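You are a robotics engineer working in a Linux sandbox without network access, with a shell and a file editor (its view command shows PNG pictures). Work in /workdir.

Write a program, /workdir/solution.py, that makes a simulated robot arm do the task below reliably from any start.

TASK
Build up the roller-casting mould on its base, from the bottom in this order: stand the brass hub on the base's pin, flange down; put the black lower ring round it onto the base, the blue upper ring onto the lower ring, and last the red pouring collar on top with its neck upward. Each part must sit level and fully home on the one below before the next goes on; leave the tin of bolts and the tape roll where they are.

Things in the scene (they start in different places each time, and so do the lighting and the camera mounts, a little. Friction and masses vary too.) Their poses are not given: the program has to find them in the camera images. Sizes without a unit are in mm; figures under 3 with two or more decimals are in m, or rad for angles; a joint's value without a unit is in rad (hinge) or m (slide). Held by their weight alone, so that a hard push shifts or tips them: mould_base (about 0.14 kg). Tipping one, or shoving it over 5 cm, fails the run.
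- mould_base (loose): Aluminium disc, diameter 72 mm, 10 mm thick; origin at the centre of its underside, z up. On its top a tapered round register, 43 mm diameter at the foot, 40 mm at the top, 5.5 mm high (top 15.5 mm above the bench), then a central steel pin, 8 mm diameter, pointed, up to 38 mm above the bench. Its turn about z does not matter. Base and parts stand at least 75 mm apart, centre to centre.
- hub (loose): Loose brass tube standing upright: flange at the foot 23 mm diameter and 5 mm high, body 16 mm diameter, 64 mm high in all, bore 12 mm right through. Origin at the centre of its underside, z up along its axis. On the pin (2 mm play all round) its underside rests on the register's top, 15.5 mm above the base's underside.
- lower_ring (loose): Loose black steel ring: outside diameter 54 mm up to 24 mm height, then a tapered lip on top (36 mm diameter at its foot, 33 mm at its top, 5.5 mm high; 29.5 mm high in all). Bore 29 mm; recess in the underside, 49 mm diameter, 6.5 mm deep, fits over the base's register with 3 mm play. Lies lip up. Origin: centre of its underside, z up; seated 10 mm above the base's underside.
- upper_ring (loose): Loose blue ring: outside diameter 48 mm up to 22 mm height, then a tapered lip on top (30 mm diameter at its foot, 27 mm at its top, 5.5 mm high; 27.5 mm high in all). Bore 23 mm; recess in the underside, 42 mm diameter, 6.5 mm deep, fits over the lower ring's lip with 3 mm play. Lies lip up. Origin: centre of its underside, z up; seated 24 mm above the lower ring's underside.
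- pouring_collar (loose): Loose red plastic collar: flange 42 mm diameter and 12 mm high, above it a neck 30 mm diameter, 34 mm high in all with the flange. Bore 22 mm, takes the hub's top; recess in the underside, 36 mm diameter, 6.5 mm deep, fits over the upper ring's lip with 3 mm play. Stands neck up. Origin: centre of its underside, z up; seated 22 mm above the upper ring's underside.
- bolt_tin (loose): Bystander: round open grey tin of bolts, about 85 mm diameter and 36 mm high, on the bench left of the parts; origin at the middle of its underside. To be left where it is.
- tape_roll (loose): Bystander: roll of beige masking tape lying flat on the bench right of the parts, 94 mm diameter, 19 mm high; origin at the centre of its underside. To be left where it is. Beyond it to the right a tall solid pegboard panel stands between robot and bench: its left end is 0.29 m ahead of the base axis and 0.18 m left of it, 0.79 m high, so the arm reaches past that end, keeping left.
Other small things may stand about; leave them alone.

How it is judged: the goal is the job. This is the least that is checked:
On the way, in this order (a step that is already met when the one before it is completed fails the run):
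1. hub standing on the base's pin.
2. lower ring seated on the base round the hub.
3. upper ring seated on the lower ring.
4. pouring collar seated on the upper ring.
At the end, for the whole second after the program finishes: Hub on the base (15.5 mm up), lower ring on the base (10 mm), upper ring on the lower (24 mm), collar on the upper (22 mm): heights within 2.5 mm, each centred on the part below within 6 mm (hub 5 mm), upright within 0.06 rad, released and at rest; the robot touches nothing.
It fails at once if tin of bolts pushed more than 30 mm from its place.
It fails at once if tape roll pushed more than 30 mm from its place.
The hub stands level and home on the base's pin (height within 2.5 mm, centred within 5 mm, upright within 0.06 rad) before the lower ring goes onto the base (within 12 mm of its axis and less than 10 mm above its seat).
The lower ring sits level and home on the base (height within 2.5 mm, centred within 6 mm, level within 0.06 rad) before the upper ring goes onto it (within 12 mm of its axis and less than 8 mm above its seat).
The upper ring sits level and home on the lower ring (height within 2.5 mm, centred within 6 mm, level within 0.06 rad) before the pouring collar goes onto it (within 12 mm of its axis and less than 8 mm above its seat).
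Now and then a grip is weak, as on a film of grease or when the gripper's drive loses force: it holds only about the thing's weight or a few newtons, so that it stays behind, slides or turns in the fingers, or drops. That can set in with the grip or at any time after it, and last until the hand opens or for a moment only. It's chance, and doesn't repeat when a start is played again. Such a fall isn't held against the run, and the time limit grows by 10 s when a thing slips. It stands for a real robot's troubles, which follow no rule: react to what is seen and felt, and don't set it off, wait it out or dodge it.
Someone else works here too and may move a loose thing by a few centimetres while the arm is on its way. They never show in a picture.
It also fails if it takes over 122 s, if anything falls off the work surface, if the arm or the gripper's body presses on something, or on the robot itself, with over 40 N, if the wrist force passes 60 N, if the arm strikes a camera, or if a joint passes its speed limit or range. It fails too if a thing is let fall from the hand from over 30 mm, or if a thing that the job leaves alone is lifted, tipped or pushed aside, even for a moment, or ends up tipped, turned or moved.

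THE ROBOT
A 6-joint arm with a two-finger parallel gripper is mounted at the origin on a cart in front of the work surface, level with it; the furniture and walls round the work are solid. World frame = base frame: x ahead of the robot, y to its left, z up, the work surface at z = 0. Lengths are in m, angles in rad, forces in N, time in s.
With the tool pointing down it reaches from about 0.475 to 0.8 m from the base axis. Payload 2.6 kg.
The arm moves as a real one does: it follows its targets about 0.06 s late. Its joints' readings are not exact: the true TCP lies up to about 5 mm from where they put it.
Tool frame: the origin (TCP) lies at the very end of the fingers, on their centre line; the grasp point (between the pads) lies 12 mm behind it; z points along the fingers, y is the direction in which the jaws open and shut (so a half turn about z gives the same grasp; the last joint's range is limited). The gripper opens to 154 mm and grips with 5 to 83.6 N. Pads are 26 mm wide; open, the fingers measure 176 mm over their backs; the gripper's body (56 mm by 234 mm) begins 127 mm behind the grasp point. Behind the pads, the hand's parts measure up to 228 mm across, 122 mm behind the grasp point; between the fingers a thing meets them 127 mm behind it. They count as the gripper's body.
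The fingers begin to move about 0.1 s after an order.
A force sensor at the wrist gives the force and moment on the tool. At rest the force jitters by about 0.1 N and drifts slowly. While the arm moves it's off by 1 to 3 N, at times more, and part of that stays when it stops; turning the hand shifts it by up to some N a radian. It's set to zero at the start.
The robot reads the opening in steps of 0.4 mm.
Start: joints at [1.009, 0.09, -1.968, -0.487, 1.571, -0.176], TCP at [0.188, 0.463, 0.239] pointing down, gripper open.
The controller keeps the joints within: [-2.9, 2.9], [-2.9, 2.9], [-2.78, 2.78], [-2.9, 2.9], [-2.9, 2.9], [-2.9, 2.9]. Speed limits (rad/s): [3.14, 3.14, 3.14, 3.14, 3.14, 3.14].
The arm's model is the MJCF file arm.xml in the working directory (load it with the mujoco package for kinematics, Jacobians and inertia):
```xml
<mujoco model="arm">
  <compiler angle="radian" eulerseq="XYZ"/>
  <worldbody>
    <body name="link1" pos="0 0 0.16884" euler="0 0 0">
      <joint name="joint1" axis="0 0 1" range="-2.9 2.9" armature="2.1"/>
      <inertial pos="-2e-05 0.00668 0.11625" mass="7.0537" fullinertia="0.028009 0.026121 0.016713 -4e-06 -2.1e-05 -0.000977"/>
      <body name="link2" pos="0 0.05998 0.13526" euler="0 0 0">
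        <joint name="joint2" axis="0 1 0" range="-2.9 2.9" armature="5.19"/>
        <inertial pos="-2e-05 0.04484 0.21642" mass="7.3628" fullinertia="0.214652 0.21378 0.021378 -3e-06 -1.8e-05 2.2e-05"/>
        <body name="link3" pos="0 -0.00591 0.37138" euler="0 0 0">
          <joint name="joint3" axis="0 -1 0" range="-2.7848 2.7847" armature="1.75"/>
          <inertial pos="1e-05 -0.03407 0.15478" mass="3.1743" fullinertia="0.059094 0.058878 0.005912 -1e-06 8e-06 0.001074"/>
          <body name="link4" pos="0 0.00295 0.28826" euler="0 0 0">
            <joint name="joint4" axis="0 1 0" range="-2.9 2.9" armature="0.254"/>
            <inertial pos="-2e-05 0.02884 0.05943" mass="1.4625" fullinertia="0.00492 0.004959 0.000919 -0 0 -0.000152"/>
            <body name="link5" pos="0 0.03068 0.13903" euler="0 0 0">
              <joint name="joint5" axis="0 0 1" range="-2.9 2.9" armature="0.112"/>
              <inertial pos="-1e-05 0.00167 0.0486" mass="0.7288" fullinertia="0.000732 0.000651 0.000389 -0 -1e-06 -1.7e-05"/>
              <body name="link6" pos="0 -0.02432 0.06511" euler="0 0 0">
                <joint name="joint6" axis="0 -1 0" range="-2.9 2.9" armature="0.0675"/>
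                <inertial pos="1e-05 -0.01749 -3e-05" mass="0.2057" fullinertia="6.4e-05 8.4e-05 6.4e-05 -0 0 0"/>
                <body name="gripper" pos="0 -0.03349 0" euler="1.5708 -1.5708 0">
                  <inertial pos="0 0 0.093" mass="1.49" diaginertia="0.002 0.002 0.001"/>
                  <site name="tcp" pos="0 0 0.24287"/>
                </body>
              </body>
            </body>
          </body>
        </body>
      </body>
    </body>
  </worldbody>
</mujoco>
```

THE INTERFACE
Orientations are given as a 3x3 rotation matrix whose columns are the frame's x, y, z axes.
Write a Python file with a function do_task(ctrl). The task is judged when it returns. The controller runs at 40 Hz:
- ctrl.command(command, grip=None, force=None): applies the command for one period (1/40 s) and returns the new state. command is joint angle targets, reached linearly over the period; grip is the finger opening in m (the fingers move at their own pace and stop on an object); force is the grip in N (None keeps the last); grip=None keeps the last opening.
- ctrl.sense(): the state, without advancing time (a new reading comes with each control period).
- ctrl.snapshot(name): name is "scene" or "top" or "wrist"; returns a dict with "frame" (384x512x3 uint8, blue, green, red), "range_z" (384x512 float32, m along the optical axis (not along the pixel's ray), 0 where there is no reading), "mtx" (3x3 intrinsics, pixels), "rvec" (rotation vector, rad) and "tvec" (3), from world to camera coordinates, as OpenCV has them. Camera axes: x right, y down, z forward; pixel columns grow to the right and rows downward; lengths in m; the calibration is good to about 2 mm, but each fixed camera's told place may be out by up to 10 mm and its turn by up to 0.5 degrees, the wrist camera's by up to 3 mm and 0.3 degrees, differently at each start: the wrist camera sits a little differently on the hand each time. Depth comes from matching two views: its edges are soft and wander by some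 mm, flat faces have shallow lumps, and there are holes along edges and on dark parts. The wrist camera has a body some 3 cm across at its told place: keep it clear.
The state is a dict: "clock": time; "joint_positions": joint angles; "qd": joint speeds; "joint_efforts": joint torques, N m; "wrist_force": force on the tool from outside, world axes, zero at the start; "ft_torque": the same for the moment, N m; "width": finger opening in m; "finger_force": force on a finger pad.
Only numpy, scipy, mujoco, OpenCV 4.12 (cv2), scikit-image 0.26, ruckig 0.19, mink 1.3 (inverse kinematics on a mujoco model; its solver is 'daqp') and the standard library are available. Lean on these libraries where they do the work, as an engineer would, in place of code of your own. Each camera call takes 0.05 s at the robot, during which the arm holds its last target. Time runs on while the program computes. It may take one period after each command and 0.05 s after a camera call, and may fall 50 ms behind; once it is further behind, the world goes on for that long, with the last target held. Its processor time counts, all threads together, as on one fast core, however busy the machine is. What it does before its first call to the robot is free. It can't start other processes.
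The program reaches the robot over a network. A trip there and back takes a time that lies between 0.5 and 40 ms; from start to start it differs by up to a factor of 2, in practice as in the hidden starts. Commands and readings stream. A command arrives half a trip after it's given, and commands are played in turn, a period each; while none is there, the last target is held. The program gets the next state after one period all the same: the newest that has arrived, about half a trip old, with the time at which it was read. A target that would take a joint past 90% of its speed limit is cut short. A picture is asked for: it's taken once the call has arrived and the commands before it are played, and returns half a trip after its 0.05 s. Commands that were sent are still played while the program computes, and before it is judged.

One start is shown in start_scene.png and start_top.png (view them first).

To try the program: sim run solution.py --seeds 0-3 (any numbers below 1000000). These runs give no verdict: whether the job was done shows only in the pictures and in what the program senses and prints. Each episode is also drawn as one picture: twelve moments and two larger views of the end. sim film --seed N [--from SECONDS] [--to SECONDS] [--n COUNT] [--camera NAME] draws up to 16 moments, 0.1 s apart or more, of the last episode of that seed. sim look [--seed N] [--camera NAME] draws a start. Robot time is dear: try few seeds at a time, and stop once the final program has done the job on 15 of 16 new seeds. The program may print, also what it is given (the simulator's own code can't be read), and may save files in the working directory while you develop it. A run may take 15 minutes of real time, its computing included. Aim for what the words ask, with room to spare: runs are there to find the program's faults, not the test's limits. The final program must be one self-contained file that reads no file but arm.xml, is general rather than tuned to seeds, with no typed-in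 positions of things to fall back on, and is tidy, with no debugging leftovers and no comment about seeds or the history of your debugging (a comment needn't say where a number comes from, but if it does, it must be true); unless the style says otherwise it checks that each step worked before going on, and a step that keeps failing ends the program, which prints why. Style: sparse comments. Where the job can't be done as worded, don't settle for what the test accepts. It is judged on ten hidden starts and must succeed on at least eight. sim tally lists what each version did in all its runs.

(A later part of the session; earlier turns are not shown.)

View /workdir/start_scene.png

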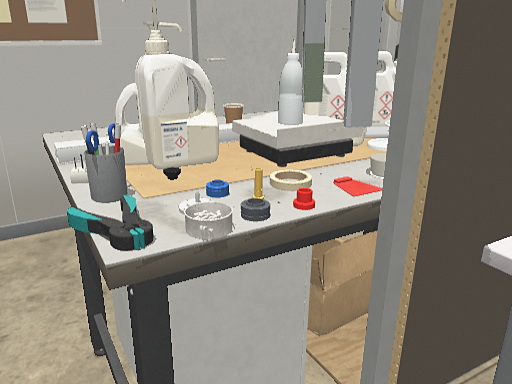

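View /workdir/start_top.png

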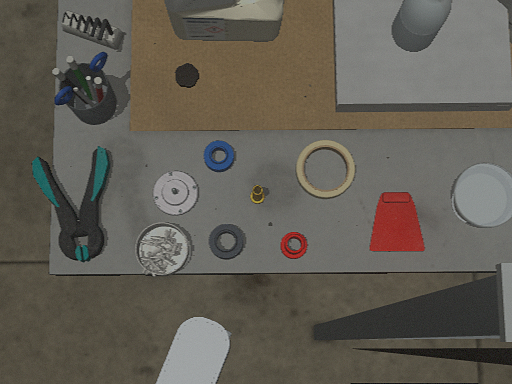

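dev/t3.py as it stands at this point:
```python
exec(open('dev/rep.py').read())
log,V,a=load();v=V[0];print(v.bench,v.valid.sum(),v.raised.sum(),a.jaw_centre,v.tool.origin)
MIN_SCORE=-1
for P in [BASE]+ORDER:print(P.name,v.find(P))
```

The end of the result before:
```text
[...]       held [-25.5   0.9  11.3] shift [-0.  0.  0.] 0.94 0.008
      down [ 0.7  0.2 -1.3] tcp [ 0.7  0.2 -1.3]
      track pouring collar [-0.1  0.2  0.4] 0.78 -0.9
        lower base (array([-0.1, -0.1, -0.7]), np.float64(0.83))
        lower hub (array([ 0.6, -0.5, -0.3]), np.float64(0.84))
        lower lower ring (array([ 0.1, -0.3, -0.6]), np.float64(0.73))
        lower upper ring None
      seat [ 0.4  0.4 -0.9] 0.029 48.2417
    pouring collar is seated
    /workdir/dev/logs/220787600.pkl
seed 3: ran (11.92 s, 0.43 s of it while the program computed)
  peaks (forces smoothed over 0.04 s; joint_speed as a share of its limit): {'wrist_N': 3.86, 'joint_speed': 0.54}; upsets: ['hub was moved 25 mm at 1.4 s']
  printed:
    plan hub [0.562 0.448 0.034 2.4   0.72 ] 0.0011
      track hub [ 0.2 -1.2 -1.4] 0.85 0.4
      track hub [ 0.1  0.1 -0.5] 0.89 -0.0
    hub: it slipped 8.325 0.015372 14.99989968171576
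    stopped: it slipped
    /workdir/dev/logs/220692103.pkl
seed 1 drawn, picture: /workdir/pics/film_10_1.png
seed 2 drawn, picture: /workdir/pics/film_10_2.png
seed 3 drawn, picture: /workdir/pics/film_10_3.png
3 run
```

```bash
cd /workdir; cat > dev/t3.py <<'E'
exec(open('dev/rep.py').read())
MIN_SCORE=-1
def dbg(v,P,start,**k):
    o=v.fit(P,start,**k)
    if o is None: print(None);return v.frame
    col=P.colour(*v.hsv);l,n,fo,sup=v.match_edges(P,o,col,v.bgr@P.contrast,1.)
    print(P.name,o.origin*1e3,'bench',v.bench*1e3,'cov',v.coverage(P,o,col),'sup',sup,len(l))
    im=cv2.resize(v.frame,None,fx=6,fy=6,interpolation=cv2.INTER_CUBIC)
    for u in v.project(o.to_world(P.silhouette(o.to_local(v.eye))[0]))[0]:cv2.circle(im,tuple(np.rint(u*6+2.5).astype(int)),2,(0,0,255),-1)
    for u in fo:cv2.circle(im,tuple(np.rint(u*6+2.5).astype(int)),2,(0,255,0),-1)
    c=np.rint(v.project(o.to_world(UP[None]*P.height/2))[0][0]).astype(int)
    d=np.clip((v.points[...,2]-o.origin[2]+.01)/.09,0,1);d=cv2.applyColorMap((d*255).astype('u1'),cv2.COLORMAP_TURBO);d[v.depth==0]=0;d[v.hand]//=2
    d=cv2.resize(d,None,fx=6,fy=6,interpolation=0);sl=np.s_[c[1]*6-270:c[1]*6+270,c[0]*6-270:c[0]*6+270]
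    return np.vstack([im[sl],d[sl]])
if __name__=='__main__':
    log,V,a=load('220662635');v=V[0]
    I=[dbg(v,HUB,Pose(np.array([.5,.375,0]),np.eye(3)))]
    log,V,a=load('220692103');v=V[3]
    I.append(dbg(v,HUB,Pose(v.tool.to_world(np.array([-.026,.001,.015])),np.eye(3))))
    log,V,a=load('220787600');v=V[4]
    I.append(dbg(v,HUB,Pose(v.tool.to_world(np.array([-.029,.001,.013])),np.eye(3))))
    cv2.imwrite('dev/a.png',np.hstack(I))
    K=a.kinematics
    for i in range(180,560,4):
        q,g,s=log[i];pc=K.forward(q).origin;pm=K.forward(s['joint_positions']).origin
        print(f"{s['clock']:.2f}",pc*1e3,(pm-pc)*1e3,(s['joint_positions']-q)*1e3,s['wrist_force'],round(s['width']*1e3,1),round(s['finger_force'],1))
E
python dev/t3.py
```

View /workdir/dev/a.png

```text
hub [501.53 370.91   1.2 ] bench 1.465303719766482 cov 0.43158830891821154 sup 0.6708860759493671 53
hub [369.5  344.22  56.53] bench 3.191964509082116 cov 0.9546618691582125 sup 0.1 15
hub [503.97 499.11  53.28] bench 1.5275807757518132 cov 0.9754364421625749 sup 0.6190476190476191 13
5.13 [528.92 356.42  90.41] [ 0.74  0.56 -0.28] [-0.21  2.22  2.78 -0.73 -0.11  0.01] [-0.81 -0.83 -1.04] 30.0 0.0
5.32 [528.92 356.42  90.02] [0.71 0.51 0.17] [-0.19  1.19  2.48 -0.02 -0.28  0.01] [-0.17 -0.03 -0.74] 30.0 0.0
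5.42 [528.92 356.42  86.18] [0.29 0.14 3.64] [-0.11 -7.69  1.01  8.48 -0.25 -0.01] [-0.96 -0.19 -0.23] 30.0 0.0
5.52 [528.92 356.42  80.22] [1.44 1.25 8.86] [ -0.04 -16.36   1.2   10.62  -0.91   0.05] [-0.58  0.28  2.42] 30.0 0.0
5.62 [528.92 356.42  74.22] [0.25 0.1  6.38] [ -0.18 -14.26  -0.59  12.61  -0.03   0.03] [-0.79 -0.58 -0.6 ] 30.0 0.0
5.72 [528.92 356.42  68.22] [ 0.09 -0.14  5.64] [ -0.14 -12.98  -1.25  11.6   -0.38   0.03] [ 0.07 -0.52  0.45] 30.0 0.0
5.82 [528.92 356.42  62.22] [-0.35 -0.61  4.87] [ -0.17 -12.44  -2.69  11.22  -0.27   0.05] [-0.31 -0.32 -0.64] 30.0 0.0
5.92 [528.92 356.42  56.22] [-0.78 -1.06  4.39] [ -0.15 -12.37  -4.33  10.82  -0.3    0.03] [-0.68 -0.79  0.09] 30.0 0.0
6.02 [528.92 356.42  50.22] [-1.37 -1.66  3.76] [ -0.13 -12.31  -6.37  10.57  -0.29  -0.01] [-0.58 -0.14 -0.25] 30.0 0.0
6.12 [528.92 356.42  44.22] [-1.61 -1.88  3.39] [ -0.13 -12.09  -7.    10.71  -0.17   0.04] [-0.78 -0.49 -0.6 ] 30.0 0.0
6.22 [528.92 356.42  38.22] [-0.65 -0.95  4.5 ] [ -0.17 -12.46  -4.91   9.78  -0.35   0.04] [-0.17 -0.41  0.1 ] 30.0 0.0
6.32 [528.92 356.42  32.92] [-0.35 -0.56  4.1 ] [ -0.11 -10.82  -3.71   8.44  -0.31   0.06] [-0.48 -0.32 -0.01] 30.0 0.0
6.42 [528.92 356.42  31.4 ] [-0.5  -0.75  0.09] [-0.2  -1.67 -1.63  2.57 -0.12  0.05] [-0.45 -0.28 -0.97] 30.0 0.0
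6.52 [528.92 356.42  31.4 ] [-0.58 -0.79 -1.31] [-0.16  1.58 -0.92  0.39 -0.09  0.01] [-0.96 -0.77 -0.81] 30.0 0.0
6.62 [528.92 356.42  31.4 ] [ 0.15 -0.09 -0.36] [-0.15  1.2   0.35 -0.99 -0.4   0.05] [-0.41 -0.35 -0.03] 26.0 0.0
6.72 [528.92 356.42  31.4 ] [-0.05 -0.17 -0.67] [-0.16  1.32  0.15 -0.75  0.14  0.01] [-0.1  -0.08 -1.05] 15.7 15.0
6.82 [528.92 356.42  31.51] [-0.07 -0.17 -0.8 ] [-0.12  1.66  0.21 -0.94  0.05  0.04] [-0.18 -0.13 -0.67] 15.7 15.0
6.92 [528.92 356.42  34.44] [-0.05 -0.18 -3.71] [-0.14  8.75  1.8  -6.45  0.03  0.01] [-0.14 -0.24 -0.63] 15.7 15.0
7.02 [528.92 356.41  44.5 ] [ -0.39  -0.36 -12.98] [ -0.27  29.98   5.56 -22.89   1.08   0.02] [-0.55 -0.99 -3.77] 15.7 15.0
7.12 [528.91 356.41  59.28] [  1.33   1.43 -14.9 ] [ -0.18  38.39  10.6  -31.52   0.59   0.05] [ 1.13  0.48 -1.77] 15.7 15.0
7.22 [528.92 356.41  73.41] [  2.66   2.79 -10.91] [ -0.13  32.19   9.81 -32.69   0.21   0.06] [-0.09  0.03 -0.87] 15.7 15.0
7.32 [528.92 356.42  81.62] [ 2.98  3.13 -4.13] [ -0.08  17.2    7.71 -21.97   0.04   0.03] [-1.59 -0.55 -0.4 ] 15.7 15.0
7.42 [528.92 356.42  83.38] [2.75 2.82 2.3 ] [-0.07  1.92  5.72 -8.27 -0.22  0.04] [ 0.03 -0.31  0.56] 15.7 15.0
7.52 [528.89 356.53  83.4 ] [1.06 0.93 1.03] [-0.36  0.03  2.22 -2.15  0.42 -0.15] [ 0.04 -0.14 -1.72] 15.7 15.0
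7.62 [527.86 359.46  83.41] [ 1.37 -2.71  0.29] [-4.59 -0.8  -5.4  -8.9   0.06 -4.26] [-0.36 -0.44 -0.97] 15.7 15.0
7.72 [524.19 369.96  83.45] [  3.77 -14.57  -1.32] [-19.84  -3.78 -27.24 -28.86  -1.37 -13.06] [-0.21 -2.13 -1.69] 15.7 15.0
7.82 [517.38 389.45  83.52] [  7.73 -25.95  -0.73] [-35.52 -10.51 -49.8  -50.09  -3.5  -22.97] [-0.64 -3.16 -1.6 ] 15.7 15.0
7.92 [507.97 416.53  83.59] [ 12.11 -30.8    3.3 ] [-43.23 -20.25 -67.92 -71.89  -7.26 -29.73] [-0.18 -1.87  0.01] 15.7 15.0
8.02 [497.56 446.42  83.69] [ 12.59 -33.33   2.41] [-44.55 -25.94 -81.39 -77.68  -6.96 -30.18] [-0.45 -1.01 -0.68] 15.7 15.0
8.12 [487.17 476.23  83.78] [ 12.46 -32.     2.74] [-41.16 -31.01 -87.99 -78.12  -7.06 -27.48] [ 0.22 -0.    0.48] 15.7 15.0
8.22 [477.92 502.77  83.87] [ 11.48 -28.57   2.62] [-35.45 -32.38 -85.46 -69.96  -6.7  -22.19] [-1.13 -0.56 -1.28] 15.7 15.0
8.32 [471.4  521.42  83.93] [  8.56 -20.29   2.48] [-24.61 -26.54 -65.31 -50.21  -5.31 -14.39] [-1.1   1.45 -1.09] 15.7 15.0
8.42 [468.05 531.09  83.96] [  5.43 -11.6    2.25] [-14.11 -16.7  -37.54 -26.78  -4.13  -7.12] [-0.56  0.69 -1.24] 15.7 15.0
8.52 [467.2  533.54  83.96] [ 3.18 -5.31  1.8 ] [ -6.9   -7.46 -13.57  -7.31  -3.13  -1.85] [-0.96  0.31 -1.11] 15.7 15.0
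8.62 [467.18 533.59  83.96] [ 2.36 -3.22  1.18] [-4.66 -3.55 -4.85 -0.63 -2.1  -0.14] [-0.66 -0.39 -1.54] 15.7 15.0
8.72 [467.18 533.59  83.96] [ 1.92 -2.92  0.57] [-4.09 -2.53 -3.96 -0.04 -1.43 -0.01] [-0.15 -0.65 -1.64] 15.7 15.0
8.82 [467.18 533.59  83.96] [ 1.23 -1.84  0.39] [-2.59 -1.64 -2.52 -0.06 -0.92  0.01] [-0.11 -0.72 -1.23] 15.7 15.0
8.92 [467.18 533.59  83.96] [ 0.65 -0.97  0.26] [-1.36 -0.96 -1.41 -0.05 -0.53  0.01] [-0.38 -0.49 -1.31] 15.7 15.0
9.15 [468.08 532.79  83.96] [-0.83  0.62  0.05] [1.42 0.29 2.26 3.85 0.2  2.34] [-0.2  -0.52 -1.34] 15.7 15.0
9.25 [474.26 527.25  83.97] [-6.99  6.11 -0.02] [12.28  3.63 20.39 30.81  2.93 18.27] [-0.27 -0.91 -1.66] 15.7 15.0
9.35 [486.6  516.2   83.98] [-16.86  17.47  -0.11] [31.37  7.69 39.72 52.48  8.14 31.5 ] [-2.27  2.48  1.35] 15.7 15.0
9.45 [500.11 504.12  83.97] [-19.97  16.44  -6.07] [33.61 11.54 36.53 58.5  11.71 34.85] [-0.64 -0.4  -2.66] 15.7 15.0
9.55 [509.4  495.84  83.97] [-14.1   11.12  -6.38] [23.43 10.05 24.32 41.32  8.21 25.17] [ 1.39 -1.03 -1.86] 15.7 15.0
9.65 [511.97 493.56  83.96] [-6.88  5.08 -5.89] [10.7   8.81 10.94 15.84  5.64  9.08] [ 1.69 -2.04 -1.01] 15.7 15.0
9.75 [512.03 493.5   83.96] [-4.17  2.58 -4.98] [5.91 6.99 4.36 5.23 3.99 2.11] [ 0.11 -1.1  -1.77] 15.7 15.0
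9.85 [512.03 493.5   83.96] [-3.17  3.29 -2.12] [5.7  3.69 3.69 2.29 2.55 1.11] [-0.65  0.08 -0.99] 15.7 15.0
9.95 [512.03 493.5   83.96] [-1.91  2.2  -0.91] [3.63 1.77 2.4  1.51 1.49 0.75] [-0.43 -0.4  -1.4 ] 15.7 15.0
10.05 [512.03 493.5   83.96] [-1.17  1.07 -0.77] [1.93 1.07 1.16 1.16 1.18 0.46] [-0.36 -0.43 -0.98] 15.7 15.0
10.23 [512.15 493.75  83.96] [-0.39  0.02 -0.22] [ 0.34 -0.25 -0.97 -0.51  0.49  0.12] [-0.6  -0.54 -1.31] 15.7 15.0
10.33 [512.22 493.92  83.96] [-0.29 -0.3  -0.16] [ 0.01 -0.66 -1.96 -1.21  0.32  0.01] [-0.44 -0.33 -1.41] 15.7 15.0
10.43 [512.22 493.92  82.22] [-0.32 -0.28  1.59] [ 0.08 -3.93 -1.91  2.13  0.27  0.02] [-0.42 -0.31 -1.22] 15.7 15.0
10.53 [512.22 493.92  76.79] [-0.07 -0.03  7.16] [ -0.03 -14.    -2.03  10.33   0.32   0.02] [-0.78 -0.69 -2.01] 15.7 15.0
10.63 [512.22 493.92  70.79] [ 1.31  1.54 11.55] [  0.05 -18.74  -1.1    8.2   -1.25   0.01] [0.15 0.28 0.49] 15.7 15.0
10.73 [512.22 493.92  64.79] [-0.21 -0.46  6.9 ] [ -0.1  -14.3   -3.17  11.16  -0.08   0.02] [-0.88 -0.61 -2.55] 15.7 15.0
10.83 [512.22 493.92  58.89] [-0.32 -0.64  5.58] [  0.01 -12.04  -3.52   9.53  -0.54   0.01] [-0.67 -0.81 -0.72] 15.7 15.0
10.93 [512.22 493.92  55.59] [-0.73 -1.3   1.86] [-0.07 -6.06 -4.36  4.95 -0.44  0.01] [-0.49 -0.43 -1.2 ] 15.7 15.0
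11.03 [512.22 493.92  55.37] [-1.31 -1.94 -2.51] [-0.02  1.12 -3.97  1.56 -0.03 -0.  ] [-0.62 -0.87 -2.79] 15.7 15.0
11.13 [512.22 493.92  54.44] [ 0.   -0.28  0.65] [-0.01 -1.41 -1.11  0.57 -0.8   0.  ] [-0.35  0.18 -0.39] 15.7 15.0
11.23 [512.22 493.92  53.24] [0.26 0.21 1.92] [ 0.01 -3.13 -0.41  1.36 -0.52  0.02] [-0.72 -0.37 -1.05] 15.7 15.0
11.33 [512.22 493.92  52.04] [ 0.08 -0.09  1.44] [-0.03 -2.76 -0.79  1.75 -0.48 -0.02] [-0.89 -0.45 -1.55] 15.7 15.0
11.43 [512.22 493.92  50.84] [-0.07 -0.32  0.98] [-0.04 -2.27 -1.09  1.89 -0.51  0.  ] [-0.39  0.06 -1.05] 15.7 15.0
11.53 [512.22 493.92  49.64] [ 0.04 -0.14  1.08] [-0.01 -2.11 -0.52  1.87 -0.51 -0.02] [-0.35 -0.44 -1.42] 15.7 15.0
11.63 [512.22 493.92  48.44] [0.27 0.13 1.46] [-0.05 -2.26  0.05  1.56 -0.58  0.03] [-0.51 -0.09 -1.31] 15.7 15.0
11.73 [512.22 493.92  47.24] [0.11 0.01 1.19] [ 0.01 -2.09 -0.18  1.81 -0.46  0.02] [-0.35 -0.29 -1.17] 15.7 15.0
11.83 [512.22 493.92  46.04] [ 0.1  -0.07  1.11] [-0.04 -2.03 -0.3   1.81 -0.49  0.01] [-0.18 -0.64 -0.89] 15.7 15.0
11.93 [512.22 493.92  44.95] [0.51 0.16 1.76] [ 0.02 -2.18  0.06  1.05 -1.76 -0.02] [-0.46 -0.54  1.34] 15.7 15.0
12.03 [512.22 493.92  46.69] [ 1.01  0.46 -0.03] [ 0.04  2.83  1.54 -3.97 -3.06 -0.1 ] [-0.63 -0.55  3.45] 15.7 15.0
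12.13 [512.22 493.92  46.69] [ 1.01  0.47 -0.02] [-0.07  2.67  1.53 -3.97 -2.67 -0.08] [-0.65 -0.38  2.52] 15.7 15.0
12.31 [512.22 493.92  46.69] [1.01 0.47 0.  ] [-0.03  2.68  1.52 -3.99 -2.79 -0.05] [-0.32 -0.59  2.42] 15.7 15.0
12.41 [512.22 493.92  46.69] [ 0.98  0.49 -0.03] [-0.03  2.69  1.55 -3.95 -2.64 -0.05] [-0.7  -0.42  2.45] 15.7 15.0
12.51 [512.22 493.92  46.69] [-0.15  0.19 -1.78] [ 0.04  3.3   0.98 -2.38  1.06  0.03] [-0.37 -0.71 -0.79] 26.4 0.0
12.61 [512.22 493.92  46.69] [ 0.02  0.22 -1.38] [-0.06  2.86  1.34 -1.7   0.77 -0.01] [-0.38 -0.62 -0.04] 29.6 0.0
12.71 [512.22 493.92  46.69] [-0.22  0.02 -1.83] [-0.    3.17  1.01 -1.38  1.    0.  ] [-0.49 -0.69 -0.17] 30.0 0.0
12.81 [512.22 493.92  48.45] [-0.22 -0.04 -3.16] [-0.04  5.8   1.59 -3.03  0.96  0.03] [-0.6  -0.33 -0.19] 30.0 0.0
12.91 [512.22 493.92  56.76] [-0.19  0.06 -8.94] [ -0.04  17.41   3.42 -12.85   1.11   0.04] [-0.54 -0.12 -1.44] 30.0 0.0
13.01 [512.21 493.91  72.44] [ -0.13   0.11 -15.6 ] [ -0.1   30.19   4.3  -24.28   1.22   0.04] [-0.27 -0.02 -2.19] 30.0 0.0
13.11 [512.21 493.91  90.62] [  0.31   0.75 -15.85] [ -0.04  30.83   1.83 -30.64   1.02  -0.01] [ 0.37 -0.16 -0.72] 30.0 0.0
13.21 [512.21 493.91 105.88] [  0.75   1.29 -11.08] [ -0.01  22.11  -0.69 -28.02   0.61   0.03] [ 0.02 -0.62  0.15] 30.0 0.0
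13.31 [512.22 493.92 113.55] [ 0.31  0.67 -3.95] [  0.03   7.5   -2.94 -15.06   0.51   0.02] [-0.35  0.55  1.07] 30.0 0.0
13.41 [512.22 493.92 115.  ] [-0.29 -0.18  0.37] [ 0.06 -1.86 -3.55 -3.47  0.47 -0.01] [-0.51 -0.37  0.94] 30.0 0.0
13.51 [511.84 494.27 115.  ] [-0.86 -1.8  -1.28] [-0.74 -1.5  -5.52 -0.59  1.08 -1.09] [-0.55 -0.39 -1.06] 30.0 0.0
13.61 [507.59 498.15 115.  ] [ 3.78 -5.09 -0.17] [ -8.42  -2.82 -12.79 -16.51  -0.64 -12.9 ] [-0.61 -0.69  0.12] 34.0 0.0
13.71 [499.33 505.71 115.  ] [ 11.79 -12.12   0.98] [-22.71  -4.69 -20.88 -31.02  -3.71 -22.42] [ 0.94 -2.11 -0.81] 54.9 0.0
13.81 [492.21 512.24 115.  ] [ 11.82 -10.58   3.5 ] [-21.38  -7.71 -18.05 -26.87  -4.01 -19.39] [-0.44 -0.77  0.32] 79.4 0.0
13.91 [490.13 514.16 115.  ] [ 6.13 -3.64  5.25] [-9.7  -7.68 -4.67 -8.31 -1.84 -7.04] [-1.45  0.99  0.87] 102.8 0.0
14.01 [490.1  514.19 115.  ] [ 3.21 -1.95  3.25] [-5.18 -4.53 -0.2   0.04 -0.78 -1.64] [-1.22 -0.5  -0.12] 109.1 0.0
14.11 [490.1  514.19 115.  ] [ 2.44 -2.2   1.28] [-4.5  -2.06 -0.41  0.73 -0.55 -0.87] [ 0.29 -0.45 -0.37] 109.8 0.0
14.21 [490.1  514.19 115.  ] [ 1.57 -1.39  0.88] [-2.8  -1.32 -0.21  0.56 -0.59 -0.56] [-0.56 -0.32 -0.11] 110.2 0.0
14.31 [490.1  514.19 115.  ] [ 0.77 -0.85  0.35] [-1.43 -0.61 -0.27  0.62 -0.55 -0.35] [-0.11 -0.08 -0.44] 110.2 0.0
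14.65 [489.83 513.29 115.  ] [ 0.13  0.74 -0.15] [ 0.45  2.44  6.51  6.57 -0.15  2.14] [-0.2  -0.41 -0.01] 110.2 0.0
14.75 [487.92 507.01 115.01] [ 2.16  7.09 -0.19] [ 3.68 19.46 50.06 43.41 -2.96 17.68] [0.59 0.63 0.93] 105.8 0.0
14.85 [483.4  492.02 115.  ] [ 2.49 16.47 -3.97] [ 11.68  44.48 103.95  92.08  -6.08  36.78] [ 0.74  1.3  -1.97] 104.3 0.0
14.95 [476.23 468.29 115.  ] [ 1.35 27.64 -4.71] [ 24.11  57.92 145.24 136.1  -10.34  56.46] [-2.28  1.32 -0.38] 103.9 0.0
15.05 [467.44 439.19 115.  ] [ 3.5  32.78 -3.21] [ 29.24  56.53 159.11 157.63 -16.02  69.04] [-0.04  0.34  0.28] 103.9 0.0
15.15 [458.37 409.19 115.  ] [ 3.75 33.14 -2.82] [ 32.66  46.04 148.23 158.35 -18.95  72.32] [-0.35  0.53  0.14] 103.9 0.0
```

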